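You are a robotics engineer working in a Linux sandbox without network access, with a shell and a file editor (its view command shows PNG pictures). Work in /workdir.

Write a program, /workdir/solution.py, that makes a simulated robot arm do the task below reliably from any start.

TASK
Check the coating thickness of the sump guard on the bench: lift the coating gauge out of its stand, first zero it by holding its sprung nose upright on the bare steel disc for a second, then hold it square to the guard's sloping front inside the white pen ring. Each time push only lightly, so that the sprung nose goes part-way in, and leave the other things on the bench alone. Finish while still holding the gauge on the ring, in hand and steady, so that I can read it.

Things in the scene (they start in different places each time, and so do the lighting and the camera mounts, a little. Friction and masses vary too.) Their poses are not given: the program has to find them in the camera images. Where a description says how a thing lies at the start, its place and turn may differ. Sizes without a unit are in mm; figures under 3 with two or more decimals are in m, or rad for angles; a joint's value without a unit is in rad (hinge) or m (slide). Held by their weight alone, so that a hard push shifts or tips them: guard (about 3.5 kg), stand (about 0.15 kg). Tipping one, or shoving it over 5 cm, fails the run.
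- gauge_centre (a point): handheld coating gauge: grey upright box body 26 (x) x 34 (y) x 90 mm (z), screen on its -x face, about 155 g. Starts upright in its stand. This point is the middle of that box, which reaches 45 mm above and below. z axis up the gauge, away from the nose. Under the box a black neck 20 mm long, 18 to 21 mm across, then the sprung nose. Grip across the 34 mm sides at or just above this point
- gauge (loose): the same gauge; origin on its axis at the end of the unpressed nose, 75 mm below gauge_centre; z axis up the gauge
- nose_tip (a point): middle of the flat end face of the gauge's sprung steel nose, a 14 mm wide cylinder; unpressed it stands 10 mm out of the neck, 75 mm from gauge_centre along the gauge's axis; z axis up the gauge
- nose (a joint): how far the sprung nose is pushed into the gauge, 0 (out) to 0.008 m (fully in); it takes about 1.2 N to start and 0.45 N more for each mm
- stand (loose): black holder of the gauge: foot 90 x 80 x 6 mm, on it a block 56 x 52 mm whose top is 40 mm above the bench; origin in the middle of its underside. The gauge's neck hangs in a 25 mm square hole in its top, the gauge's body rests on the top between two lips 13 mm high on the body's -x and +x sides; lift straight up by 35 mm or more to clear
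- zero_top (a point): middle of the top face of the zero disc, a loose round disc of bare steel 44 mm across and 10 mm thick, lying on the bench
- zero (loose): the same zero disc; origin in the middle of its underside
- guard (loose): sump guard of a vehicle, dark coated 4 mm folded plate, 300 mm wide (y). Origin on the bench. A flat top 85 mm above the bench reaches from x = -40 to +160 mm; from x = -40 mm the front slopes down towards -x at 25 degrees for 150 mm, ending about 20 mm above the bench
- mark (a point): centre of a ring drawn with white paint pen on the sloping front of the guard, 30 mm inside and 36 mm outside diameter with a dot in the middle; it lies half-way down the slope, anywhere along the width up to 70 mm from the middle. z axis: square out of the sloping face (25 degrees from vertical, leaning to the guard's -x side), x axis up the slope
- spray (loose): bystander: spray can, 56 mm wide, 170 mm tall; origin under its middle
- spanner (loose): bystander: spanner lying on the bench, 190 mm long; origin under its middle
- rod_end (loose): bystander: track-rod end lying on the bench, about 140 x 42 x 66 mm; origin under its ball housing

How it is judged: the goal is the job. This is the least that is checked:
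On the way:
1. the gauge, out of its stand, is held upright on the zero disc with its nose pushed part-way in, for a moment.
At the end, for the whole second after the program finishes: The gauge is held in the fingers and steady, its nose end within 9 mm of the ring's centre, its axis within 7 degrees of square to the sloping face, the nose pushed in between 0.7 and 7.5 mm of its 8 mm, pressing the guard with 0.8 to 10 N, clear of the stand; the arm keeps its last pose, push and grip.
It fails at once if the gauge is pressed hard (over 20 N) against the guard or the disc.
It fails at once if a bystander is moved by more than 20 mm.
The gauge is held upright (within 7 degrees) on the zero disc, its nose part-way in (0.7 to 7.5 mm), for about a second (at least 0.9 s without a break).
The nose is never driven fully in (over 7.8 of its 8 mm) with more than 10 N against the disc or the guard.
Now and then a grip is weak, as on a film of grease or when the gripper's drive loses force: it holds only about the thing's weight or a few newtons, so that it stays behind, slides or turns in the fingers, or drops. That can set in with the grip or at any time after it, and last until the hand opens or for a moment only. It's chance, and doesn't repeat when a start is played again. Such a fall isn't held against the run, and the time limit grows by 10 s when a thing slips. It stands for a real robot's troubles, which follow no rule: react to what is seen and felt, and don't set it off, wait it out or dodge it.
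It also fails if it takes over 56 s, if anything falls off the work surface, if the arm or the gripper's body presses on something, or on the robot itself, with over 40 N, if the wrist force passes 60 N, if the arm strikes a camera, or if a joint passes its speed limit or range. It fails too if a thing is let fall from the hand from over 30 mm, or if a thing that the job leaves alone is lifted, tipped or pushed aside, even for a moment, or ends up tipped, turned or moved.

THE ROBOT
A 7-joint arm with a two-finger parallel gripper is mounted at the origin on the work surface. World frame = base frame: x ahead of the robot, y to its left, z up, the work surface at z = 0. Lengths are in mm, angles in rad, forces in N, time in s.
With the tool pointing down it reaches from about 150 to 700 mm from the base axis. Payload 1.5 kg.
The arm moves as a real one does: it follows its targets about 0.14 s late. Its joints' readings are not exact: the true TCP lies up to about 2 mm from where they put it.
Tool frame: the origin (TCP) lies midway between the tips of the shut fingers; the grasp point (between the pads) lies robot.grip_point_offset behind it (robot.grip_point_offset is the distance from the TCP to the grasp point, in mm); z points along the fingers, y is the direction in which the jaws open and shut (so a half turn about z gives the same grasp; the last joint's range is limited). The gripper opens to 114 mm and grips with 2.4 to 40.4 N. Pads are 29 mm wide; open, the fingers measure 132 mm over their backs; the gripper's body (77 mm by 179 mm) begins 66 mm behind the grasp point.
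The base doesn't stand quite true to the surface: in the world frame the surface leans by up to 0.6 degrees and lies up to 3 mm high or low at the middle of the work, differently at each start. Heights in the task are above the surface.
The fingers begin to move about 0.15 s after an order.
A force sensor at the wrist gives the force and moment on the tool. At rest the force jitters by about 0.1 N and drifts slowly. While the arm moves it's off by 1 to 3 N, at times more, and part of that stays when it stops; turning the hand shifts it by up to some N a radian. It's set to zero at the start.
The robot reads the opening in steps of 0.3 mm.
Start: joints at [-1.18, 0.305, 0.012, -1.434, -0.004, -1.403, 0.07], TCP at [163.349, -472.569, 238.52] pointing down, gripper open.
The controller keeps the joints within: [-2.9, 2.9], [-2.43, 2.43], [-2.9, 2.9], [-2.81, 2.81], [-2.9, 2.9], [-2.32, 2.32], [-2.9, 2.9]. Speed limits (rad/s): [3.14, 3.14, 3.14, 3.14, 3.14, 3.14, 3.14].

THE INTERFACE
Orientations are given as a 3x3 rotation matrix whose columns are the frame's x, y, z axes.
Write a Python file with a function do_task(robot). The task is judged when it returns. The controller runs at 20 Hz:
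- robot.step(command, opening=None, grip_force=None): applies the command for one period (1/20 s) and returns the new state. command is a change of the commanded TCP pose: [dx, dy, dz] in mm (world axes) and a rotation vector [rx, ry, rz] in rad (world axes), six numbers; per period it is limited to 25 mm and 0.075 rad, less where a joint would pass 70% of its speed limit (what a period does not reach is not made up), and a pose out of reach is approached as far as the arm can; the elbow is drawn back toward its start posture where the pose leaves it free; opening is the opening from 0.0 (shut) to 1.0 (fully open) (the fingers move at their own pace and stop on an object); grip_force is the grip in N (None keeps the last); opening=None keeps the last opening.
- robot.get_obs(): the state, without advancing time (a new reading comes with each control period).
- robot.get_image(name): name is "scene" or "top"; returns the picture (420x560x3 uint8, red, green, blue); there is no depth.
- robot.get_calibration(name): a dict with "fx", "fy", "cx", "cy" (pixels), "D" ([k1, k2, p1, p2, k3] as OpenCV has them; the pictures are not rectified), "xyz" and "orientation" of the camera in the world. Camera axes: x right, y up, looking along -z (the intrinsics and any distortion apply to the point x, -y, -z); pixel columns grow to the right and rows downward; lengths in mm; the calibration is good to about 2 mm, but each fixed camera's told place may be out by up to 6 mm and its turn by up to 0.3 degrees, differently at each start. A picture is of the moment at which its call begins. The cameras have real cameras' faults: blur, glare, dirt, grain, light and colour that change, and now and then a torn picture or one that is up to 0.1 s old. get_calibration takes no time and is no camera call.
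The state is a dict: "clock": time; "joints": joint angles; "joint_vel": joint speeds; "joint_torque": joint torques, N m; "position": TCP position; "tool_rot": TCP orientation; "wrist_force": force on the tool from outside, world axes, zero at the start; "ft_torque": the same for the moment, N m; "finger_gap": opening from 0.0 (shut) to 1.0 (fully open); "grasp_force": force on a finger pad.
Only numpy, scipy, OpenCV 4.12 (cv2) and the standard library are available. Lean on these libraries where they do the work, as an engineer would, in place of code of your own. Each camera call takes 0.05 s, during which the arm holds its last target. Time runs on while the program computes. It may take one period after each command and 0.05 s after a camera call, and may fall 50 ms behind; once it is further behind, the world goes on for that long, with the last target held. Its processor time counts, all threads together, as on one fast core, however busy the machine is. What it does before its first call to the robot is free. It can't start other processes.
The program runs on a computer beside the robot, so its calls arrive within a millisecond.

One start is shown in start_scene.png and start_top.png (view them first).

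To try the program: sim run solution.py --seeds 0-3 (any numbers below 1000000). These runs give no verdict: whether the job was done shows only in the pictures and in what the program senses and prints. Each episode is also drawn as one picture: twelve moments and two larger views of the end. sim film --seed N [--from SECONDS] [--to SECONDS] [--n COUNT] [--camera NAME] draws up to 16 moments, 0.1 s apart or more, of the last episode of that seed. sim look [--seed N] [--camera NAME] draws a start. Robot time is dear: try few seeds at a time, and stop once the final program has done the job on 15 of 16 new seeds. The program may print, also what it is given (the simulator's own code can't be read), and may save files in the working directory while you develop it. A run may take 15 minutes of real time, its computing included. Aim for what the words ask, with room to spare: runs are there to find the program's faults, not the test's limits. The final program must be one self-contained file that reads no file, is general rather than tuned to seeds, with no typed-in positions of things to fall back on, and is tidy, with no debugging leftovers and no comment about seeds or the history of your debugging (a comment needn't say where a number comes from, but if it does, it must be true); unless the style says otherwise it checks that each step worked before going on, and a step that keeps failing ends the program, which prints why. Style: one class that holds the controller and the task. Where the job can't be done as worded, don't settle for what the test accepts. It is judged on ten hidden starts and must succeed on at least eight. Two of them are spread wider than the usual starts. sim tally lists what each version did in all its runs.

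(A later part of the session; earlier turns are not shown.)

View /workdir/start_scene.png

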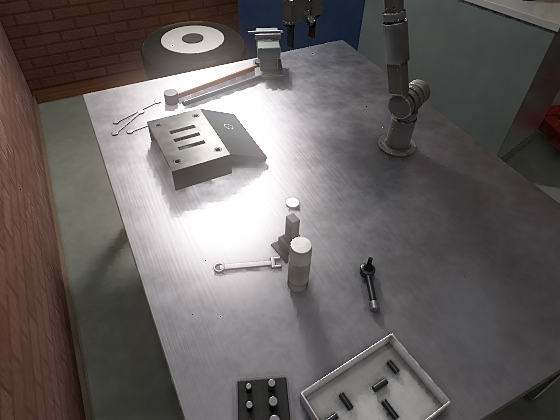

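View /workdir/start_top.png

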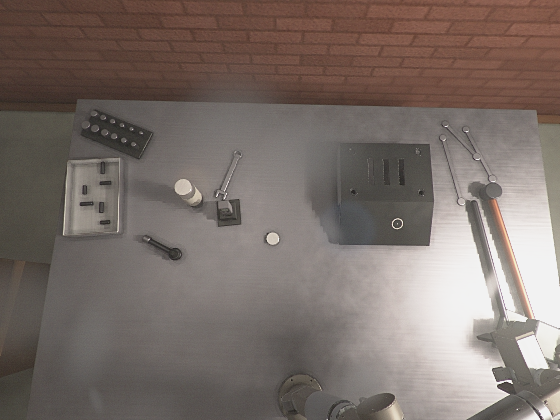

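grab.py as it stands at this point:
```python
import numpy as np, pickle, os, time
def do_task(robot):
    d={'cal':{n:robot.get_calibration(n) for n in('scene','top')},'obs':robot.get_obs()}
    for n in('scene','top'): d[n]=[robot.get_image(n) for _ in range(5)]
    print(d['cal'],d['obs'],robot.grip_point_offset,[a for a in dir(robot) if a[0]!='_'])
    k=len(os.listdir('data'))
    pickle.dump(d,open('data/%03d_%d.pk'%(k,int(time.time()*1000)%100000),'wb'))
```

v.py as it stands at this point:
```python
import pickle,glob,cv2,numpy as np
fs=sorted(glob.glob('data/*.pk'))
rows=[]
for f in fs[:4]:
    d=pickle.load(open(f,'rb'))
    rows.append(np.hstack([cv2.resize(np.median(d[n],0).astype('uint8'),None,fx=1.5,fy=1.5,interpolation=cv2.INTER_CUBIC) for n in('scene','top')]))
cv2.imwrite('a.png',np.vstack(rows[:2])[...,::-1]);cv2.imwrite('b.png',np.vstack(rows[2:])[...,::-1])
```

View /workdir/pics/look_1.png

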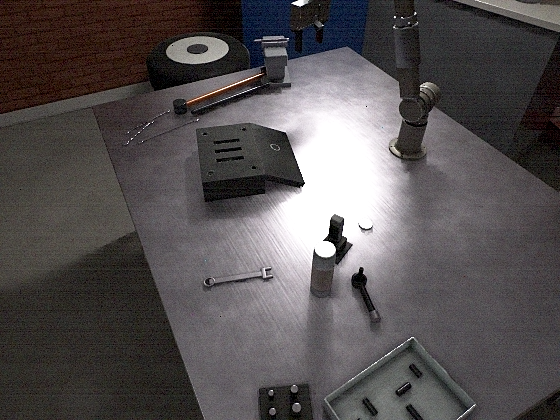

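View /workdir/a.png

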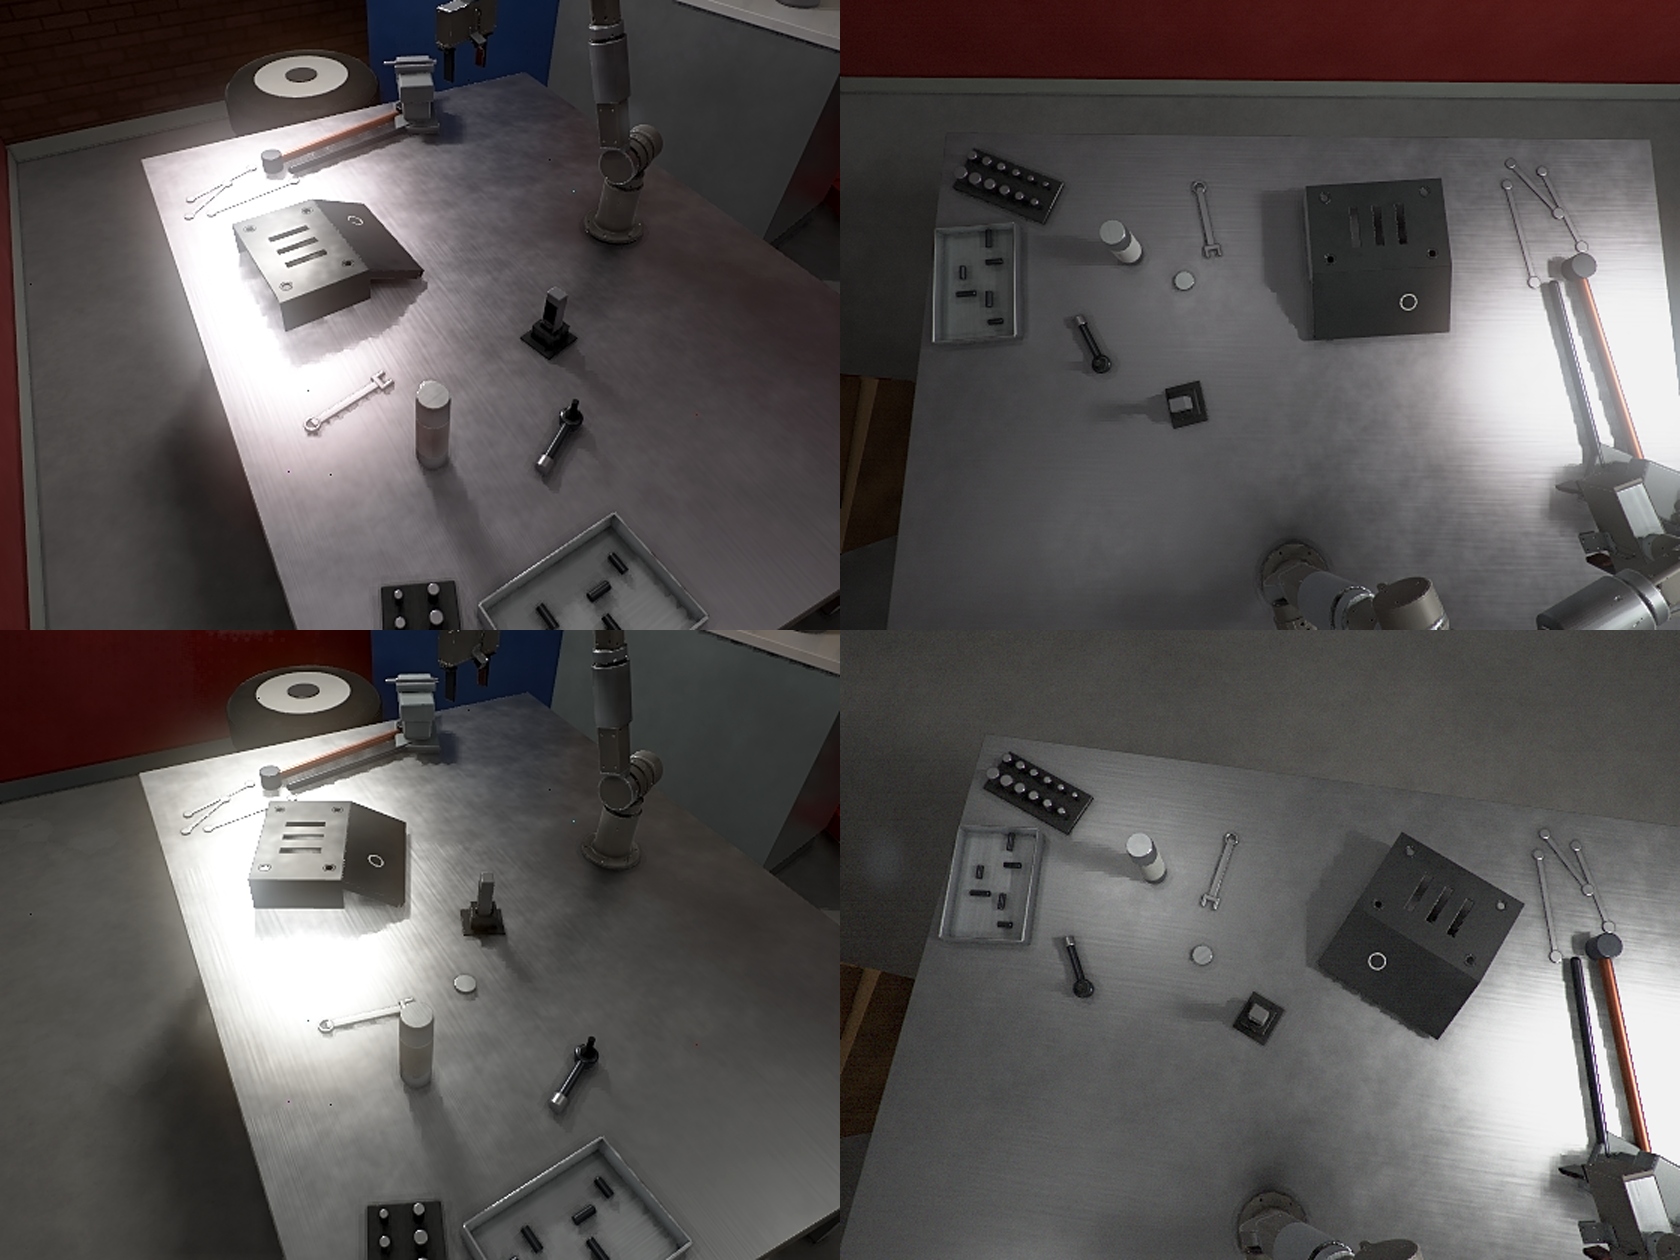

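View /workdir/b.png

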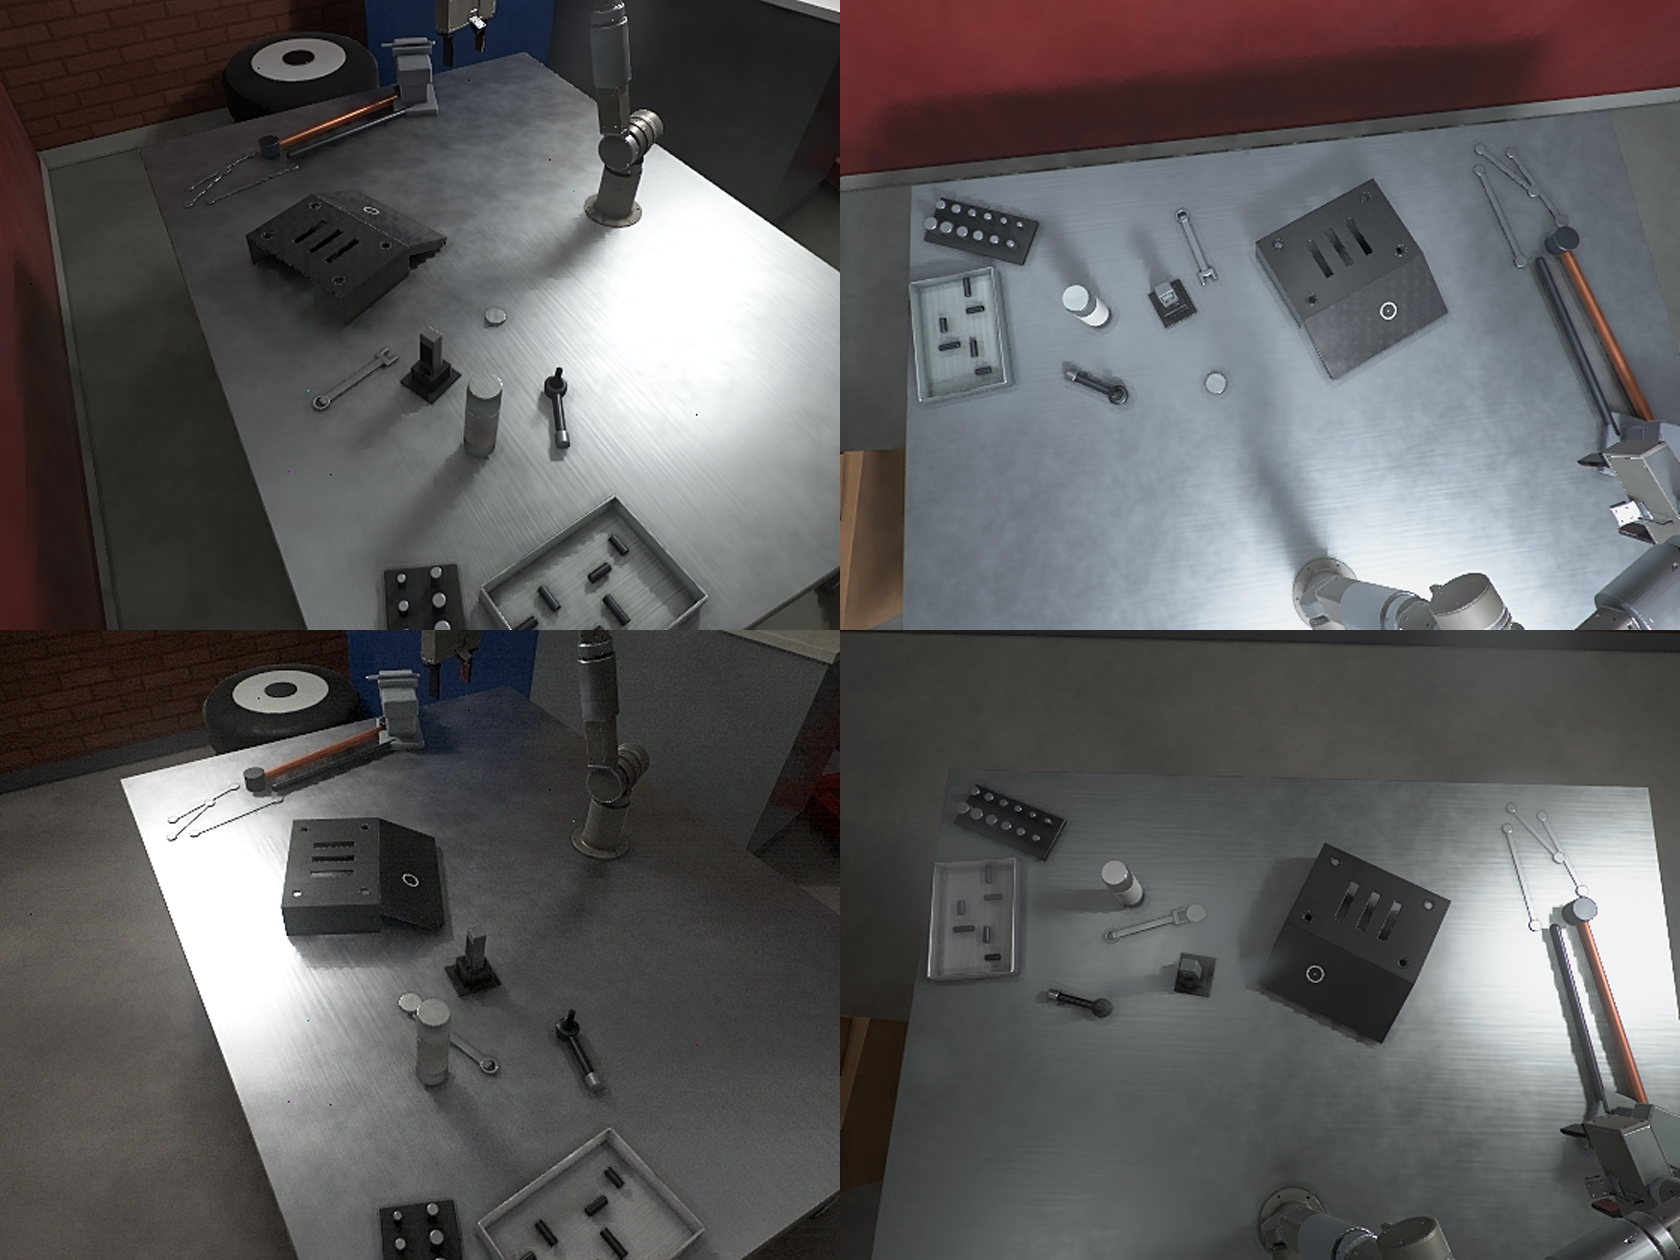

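```bash
cd /workdir; sed -i '/print(/d' grab.py; sim run grab.py --seeds 4-27 | grep -c ran; ls data | wc -l; cat > v.py <<'E'
import pickle,glob,cv2,numpy as np
fs=sorted(glob.glob('data/*.pk'))
def proj(c,P):
    q=(np.asarray(P,float)-c['xyz'])@c['orientation']
    return np.stack([c['cx']+c['fx']*q[...,0]/-q[...,2],c['cy']-c['fy']*q[...,1]/-q[...,2]],-1)
X,Y=np.meshgrid(np.arange(800,150,-2.),np.arange(600,-450,-2.),indexing='ij')
P=np.stack([X,Y,0*X],-1)
for n in('top','scene'):
  t=[]
  for f in fs:
    d=pickle.load(open(f,'rb'))
    im=np.median(d[n],0).astype('uint8')
    if n=='top':
        uv=proj(d['cal'][n],P).astype('float32'); t.append(cv2.remap(im,uv,None,cv2.INTER_CUBIC))
    else: t.append(im[70:340,110:440])
  k=4 if n=='top' else 6
  while len(t)%k: t.append(t[0]*0)
  cv2.imwrite(n+'.png',np.vstack([np.hstack(t[i:i+k]) for i in range(0,len(t),k)])[...,::-1])
E
python3 v.py
```

View /workdir/top.png

View /workdir/scene.png

```text
24
28
```

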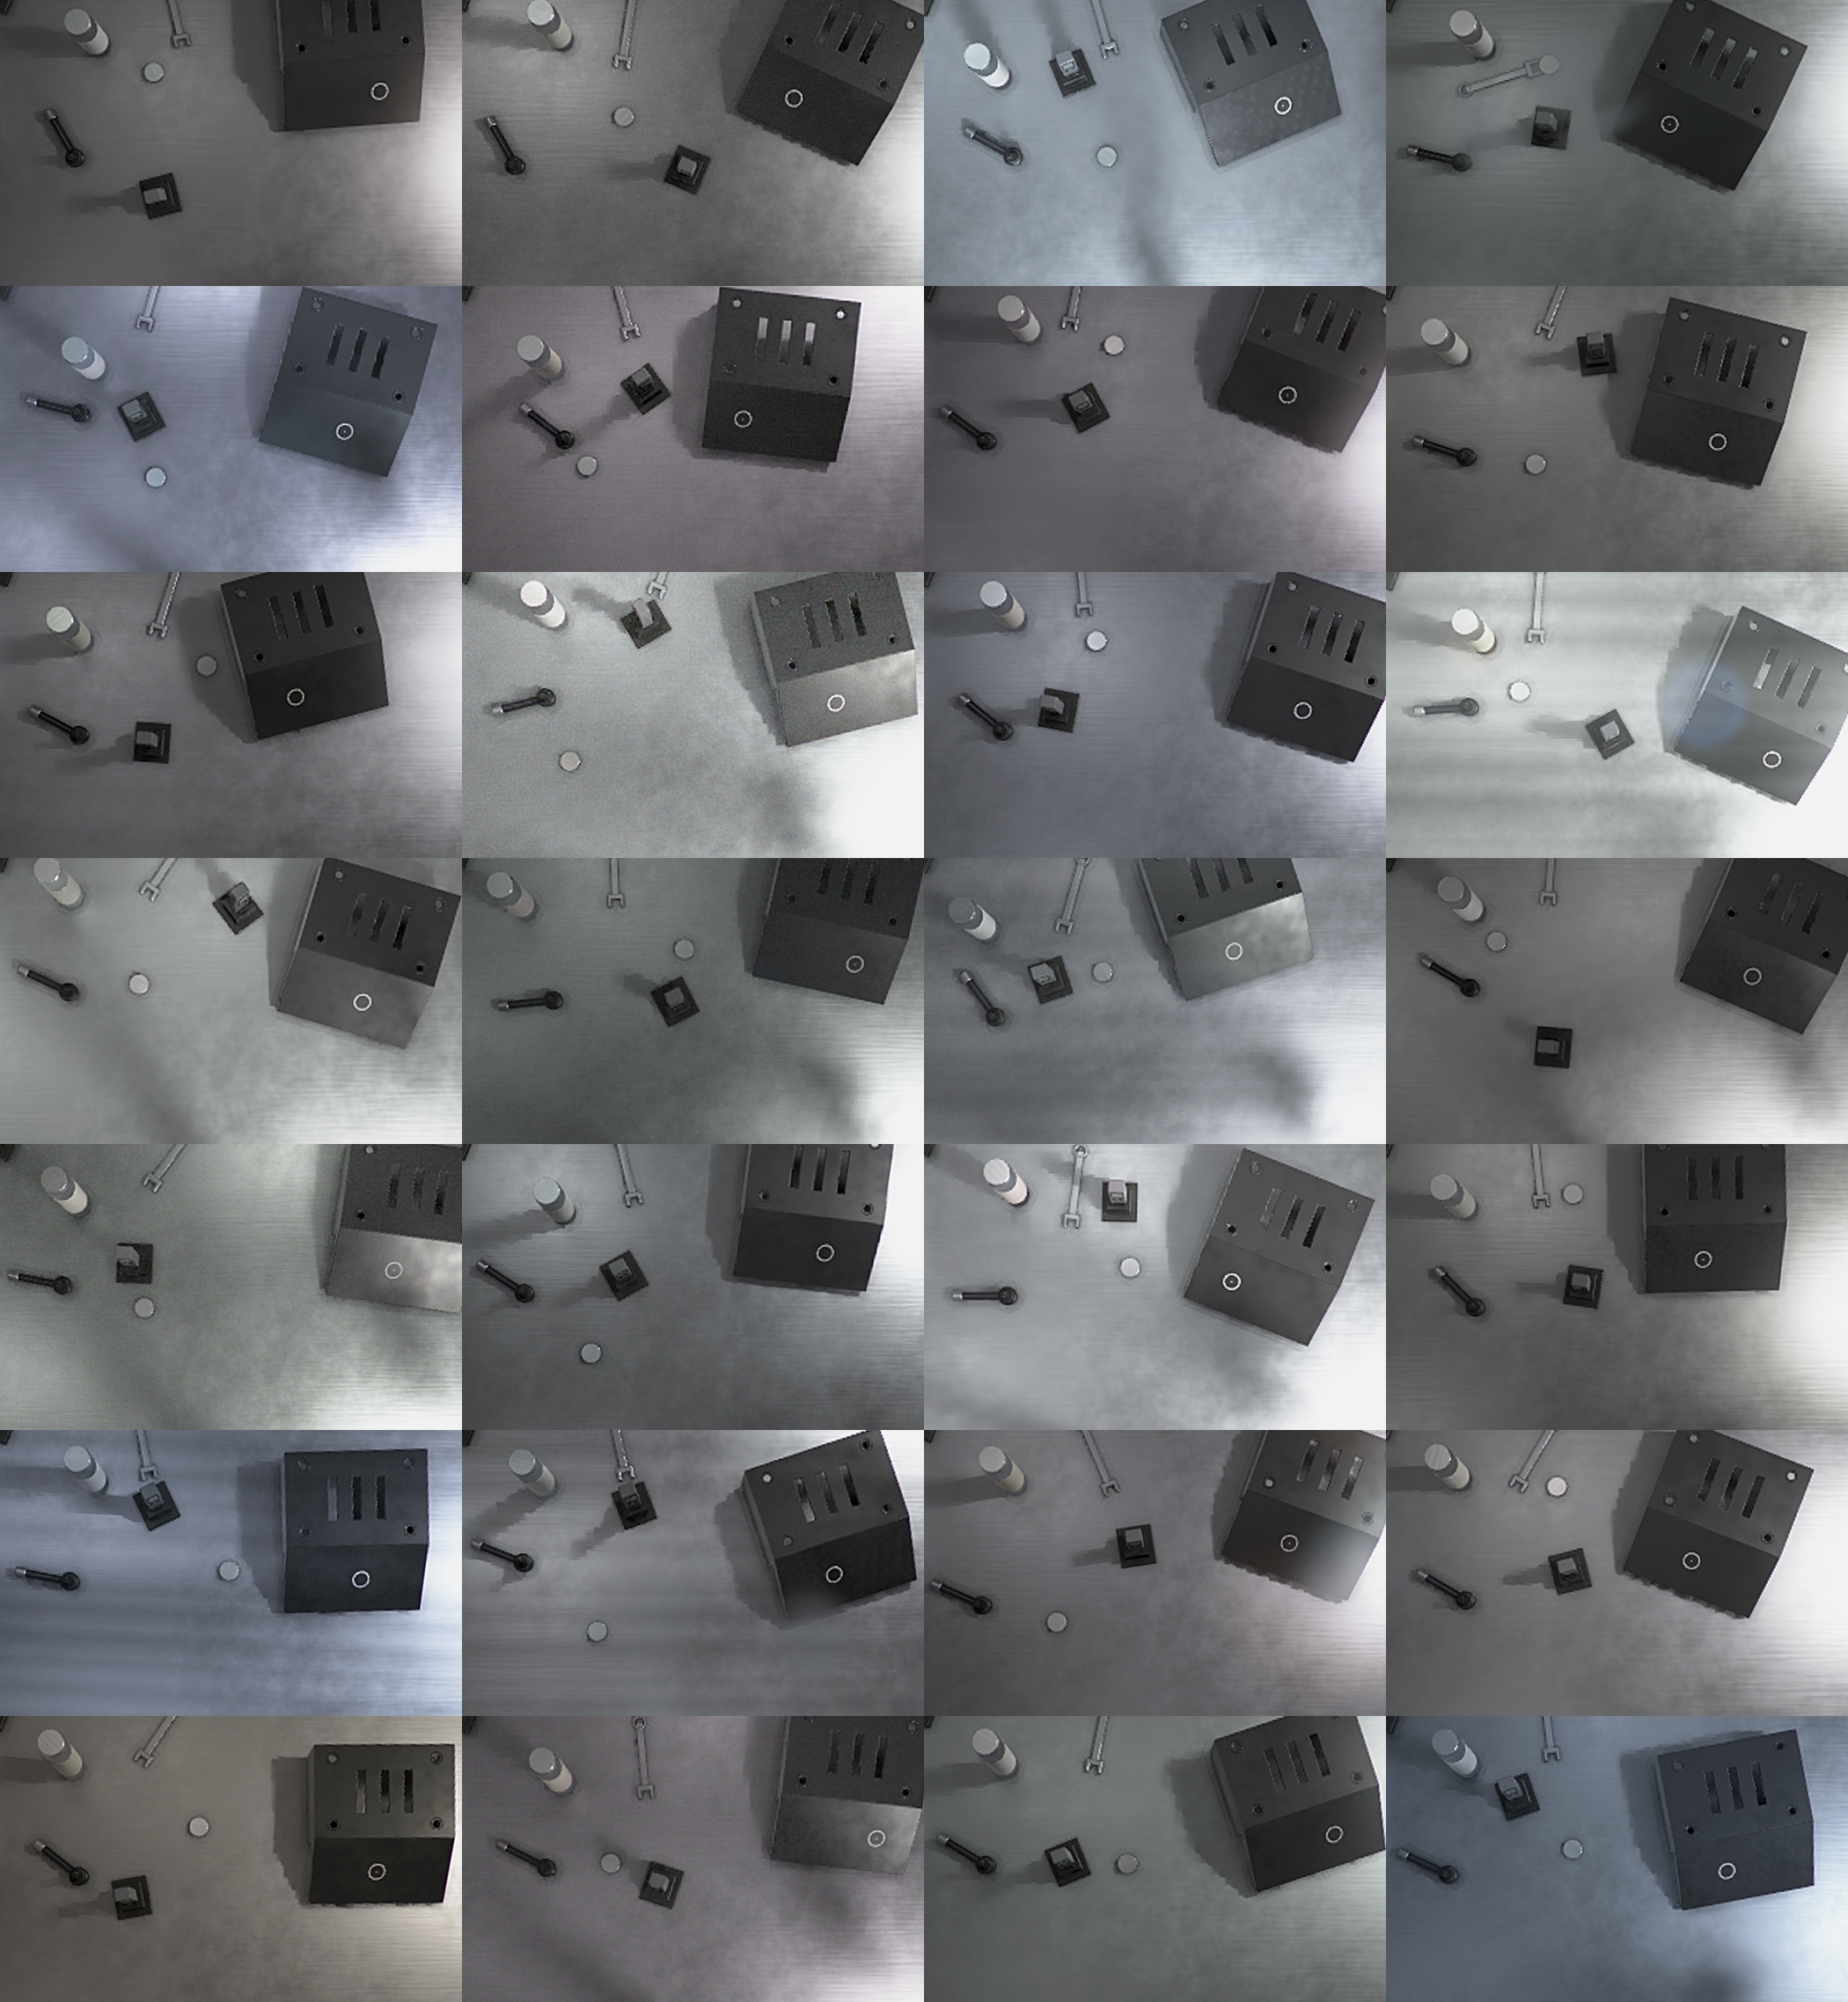

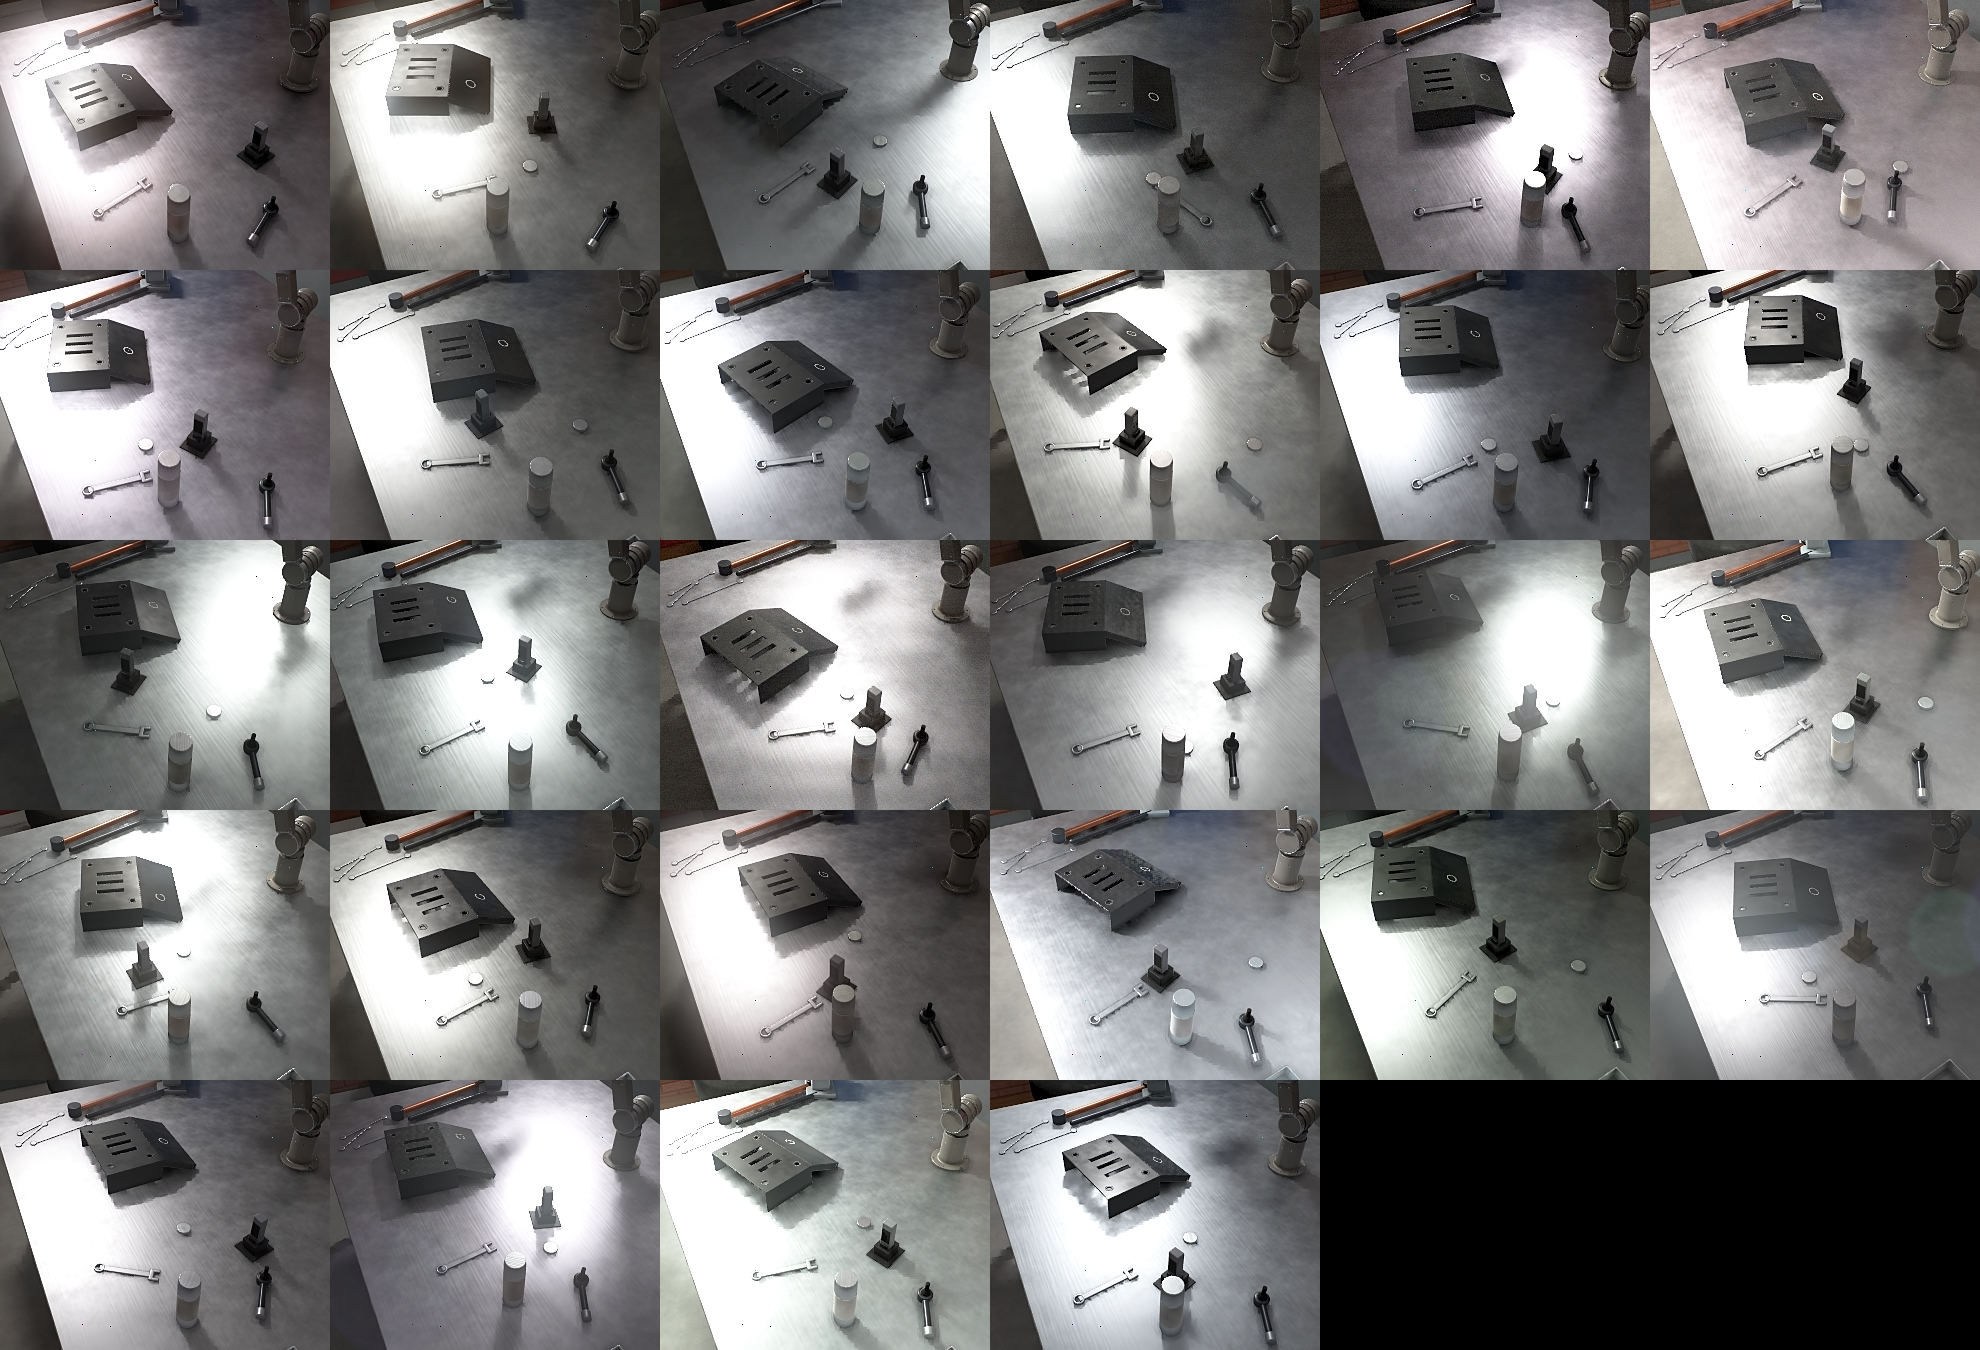

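```bash
cd /workdir; cat > v2.py <<'E'
import pickle,glob,cv2,numpy as np
fs=sorted(glob.glob('data/*.pk'))
def proj(c,P):
    q=(np.asarray(P,float)-c['xyz'])@c['orientation']
    return np.stack([c['cx']+c['fx']*q[...,0]/-q[...,2],c['cy']-c['fy']*q[...,1]/-q[...,2]],-1)
pos={0:(160,196),1:(688,169),2:(1073,73),5:(645,388),9:(646,624),18:(1119,1201)}
rows=[]
for k,(u,v) in pos.items():
    d=pickle.load(open(fs[k],'rb'))
    y=600-(u%462)*2*2100/1848; x=800-(v%286)*2*2100/1848
    r=[]
    for P,h in(((x,y,50),32),((0,0,0),40)):
      for n in('top','scene'):
        im=np.mean(d[n],0).astype('float32'); c=proj(d['cal'][n],P)
        t=cv2.getRectSubPix(im,(2*h,2*h),tuple(np.round(c)+.5)); t=(255*(t/t.max())**.6).astype('uint8')
        r.append(cv2.resize(t,(448,448),interpolation=cv2.INTER_CUBIC))
    rows.append(np.hstack(r))
cv2.imwrite('a.png',np.vstack(rows[:4])[...,::-1])
E
python3 v2.py; sim look --seed 0 --camera foo
```

View /workdir/a.png

```text
refused: cameras: scene, top
```

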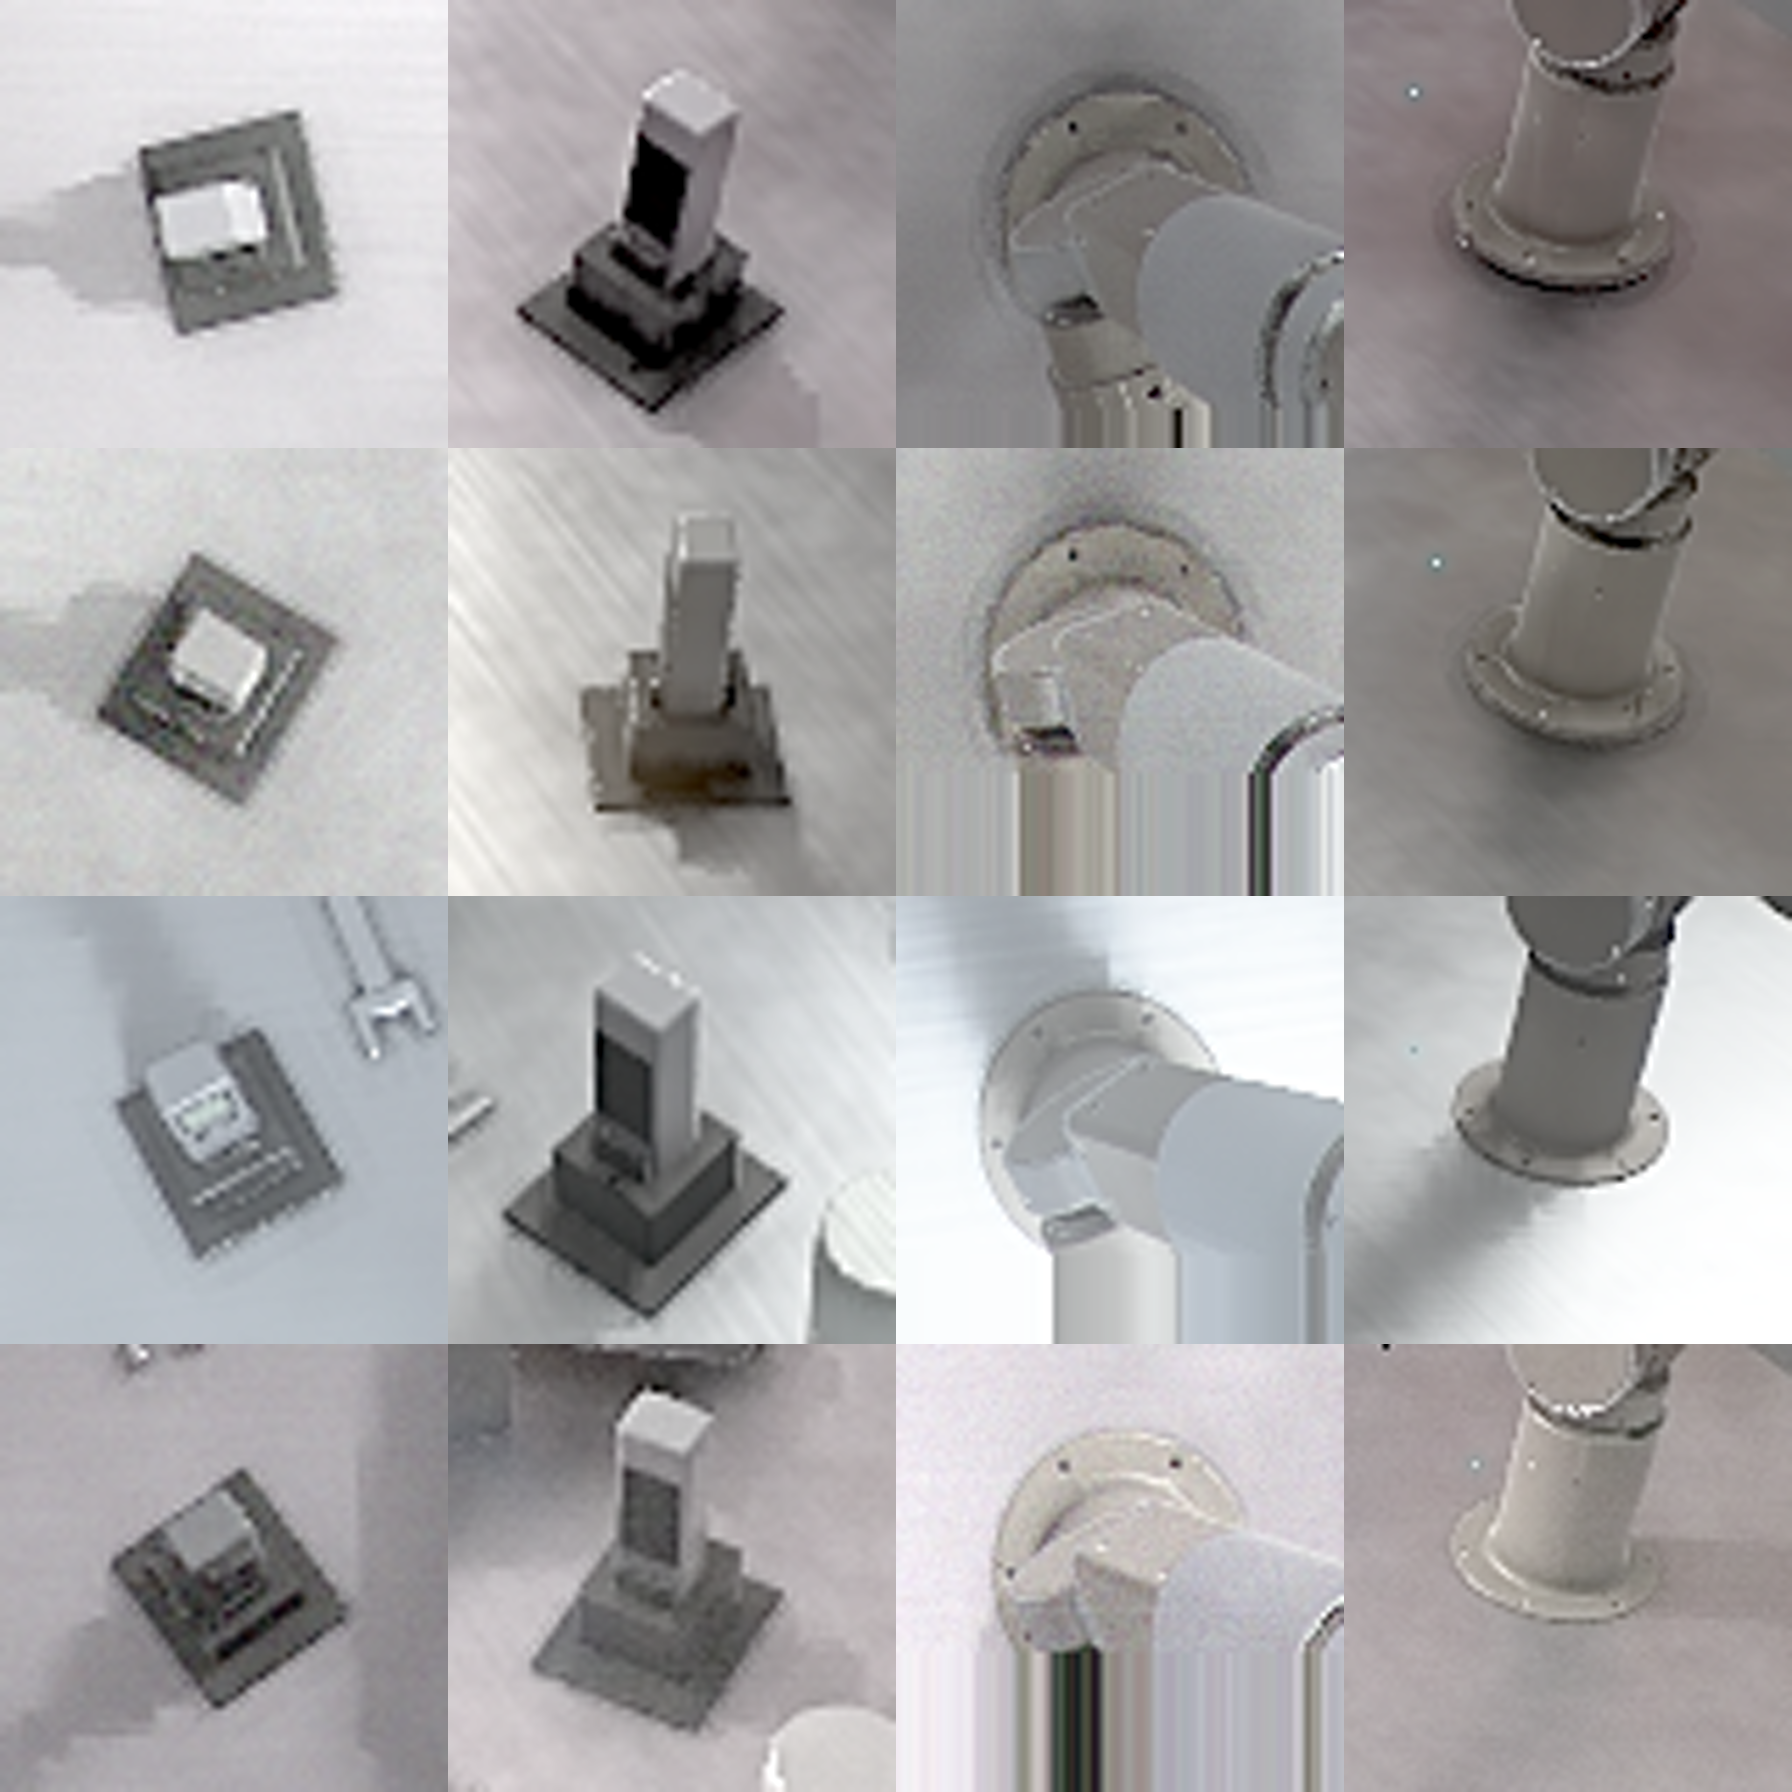

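```bash
cd /workdir; cat > v3.py <<'E'
import pickle,glob,cv2,numpy as np
fs=sorted(glob.glob('data/*.pk'))
def proj(c,P):
    q=(np.asarray(P,float)-c['xyz'])@c['orientation']
    return np.stack([c['cx']+c['fx']*q[...,0]/-q[...,2],c['cy']-c['fy']*q[...,1]/-q[...,2]],-1)
rows=[]
for k in (5,14,18):
    d=pickle.load(open(fs[k],'rb'))
    r=[]
    for n in('top','scene'):
        im=np.mean(d[n],0).astype('float32'); c=proj(d['cal'][n],(620,-180,50))
        t=cv2.getRectSubPix(im,(180,130),tuple(np.round(c)+.5)); t=(255*(t/t.max())**.6).astype('uint8')
        r.append(cv2.resize(t,None,fx=5,fy=5,interpolation=cv2.INTER_CUBIC))
    rows.append(np.hstack(r))
cv2.imwrite('a.png',np.vstack(rows[:4])[...,::-1])
for k in range(0,28,3):
    d=pickle.load(open(fs[k],'rb'))
    for n in('top','scene'):
        a=np.float32(d[n]).mean(-1); print(k,n,np.round(a.mean((1,2)),1),np.round(np.abs(a-np.median(a,0)).mean((1,2)),1),[np.round(cv2.phaseCorrelate(a[0],b)[0],2).tolist() for b in a[1:]])
E
python3 v3.py
```

View /workdir/a.png

```text
0 top [80.8 80.9 81.1 81.2 80.8] [1.1 1.1 1.1 1.1 1.1] [[-0.01, 0.01], [-0.0, -0.01], [-0.01, 0.01], [0.0, 0.01]]
0 scene [84.5 84.2 85.3 84.3 85.4] [0.6 1.4 1.3 0.8 1.9] [[0.0, -0.0], [-0.0, 0.01], [0.0, -0.0], [0.0, 0.0]]
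3 top [88.7 88.6 89.  88.9 88.8] [0.7 0.7 0.7 0.7 0.7] [[-0.0, 0.0], [0.0, 0.01], [-0.0, 0.0], [-0.0, 0.01]]
3 scene [84.8 77.6 80.4 83.5 75.7] [5.2 6.3 5.1 4.8 7.6] [[-0.01, -0.0], [-0.01, 0.0], [-0.01, -0.01], [-0.01, -0.01]]
6 top [88.6 88.5 89.7 87.9 89.7] [3.3 1.6 2.4 2.8 1.4] [[-0.01, 0.01], [0.0, 0.02], [-0.01, 0.04], [0.01, 0.02]]
6 scene [109.1 107.7 105.8 110.  104.4] [1.8 3.5 3.3 2.5 5.2] [[0.0, -0.0], [0.0, 0.01], [0.0, 0.01], [0.0, -0.0]]
9 top [136.9 137.2 136.  137.3 137.2] [5.3 5.3 5.3 5.3 5.3] [[0.01, 0.03], [0.01, 0.04], [0.0, 0.04], [-0.01, 0.01]]
9 scene [100.5 100.4 100.4 100.6 100.4] [0.9 0.9 0.9 0.9 0.9] [[-0.01, 0.0], [0.0, -0.0], [-0.0, -0.0], [0.0, -0.0]]
12 top [111.8 111.8 111.8 111.8 111.8] [1.2 1.2 1.2 1.2 1.2] [[-0.0, 0.01], [-0.0, 0.01], [-0.0, 0.01], [0.01, 0.02]]
12 scene [88.3 88.4 88.  88.4 88. ] [0.3 0.6 0.5 0.4 0.7] [[-0.01, 0.01], [0.0, -0.0], [0.0, 0.01], [0.0, 0.01]]
15 top [86.9 86.8 86.8 86.8 86.8] [0.9 0.9 0.9 0.9 0.9] [[0.0, 0.01], [0.01, 0.01], [0.0, 0.01], [-0.0, 0.01]]
15 scene [95.4 95.5 95.5 95.4 95.5] [0.6 1.5 1.3 0.8 1.9] [[-0.0, -0.01], [-0.01, 0.0], [0.0, 0.0], [-0.0, -0.0]]
18 top [128.7 128.3 128.7 129.4 128.6] [1.  1.1 1.  1.2 1. ] [[0.02, 0.06], [0.01, 0.07], [0.01, 0.02], [0.01, 0.06]]
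18 scene [97.5 97.1 97.5 97.4 97.3] [2.3 5.2 4.5 2.8 6.9] [[-0.0, -0.0], [0.0, 0.0], [0.0, 0.0], [-0.0, 0.0]]
21 top [93.1 89.5 90.4 92.6 89.1] [12.1  5.1  8.1  9.3  3.9] [[0.02, 0.0], [-0.0, 0.02], [0.02, 0.02], [-0.0, 0.03]]
21 scene [138.2 138.2 138.2 138.2 138.2] [0.1 0.1 0.1 0.1 0.1] [[-0.0, 0.0], [-0.0, 0.0], [-0.01, 0.0], [-0.0, 0.0]]
24 top [81.6 81.8 81.7 81.9 81.9] [0.8 0.8 0.8 0.8 0.7] [[0.0, 0.0], [-0.0, 0.01], [0.0, 0.0], [-0.0, 0.0]]
24 scene [89.  89.4 88.  89.5 87.6] [0.7 1.6 1.5 1.  2.3] [[0.01, 0.01], [-0.0, -0.0], [0.01, 0.01], [-0.0, 0.01]]
27 top [92.2 92.3 92.3 92.2 92.2] [0.7 0.7 0.7 0.7 0.7] [[-0.01, 0.01], [-0.0, 0.02], [-0.01, 0.01], [-0.01, 0.01]]
27 scene [102.1 102.1 102.1 102.1 102.1] [0.3 0.3 0.3 0.3 0.3] [[0.0, -0.0], [0.0, -0.0], [0.0, -0.0], [0.01, -0.0]]
```

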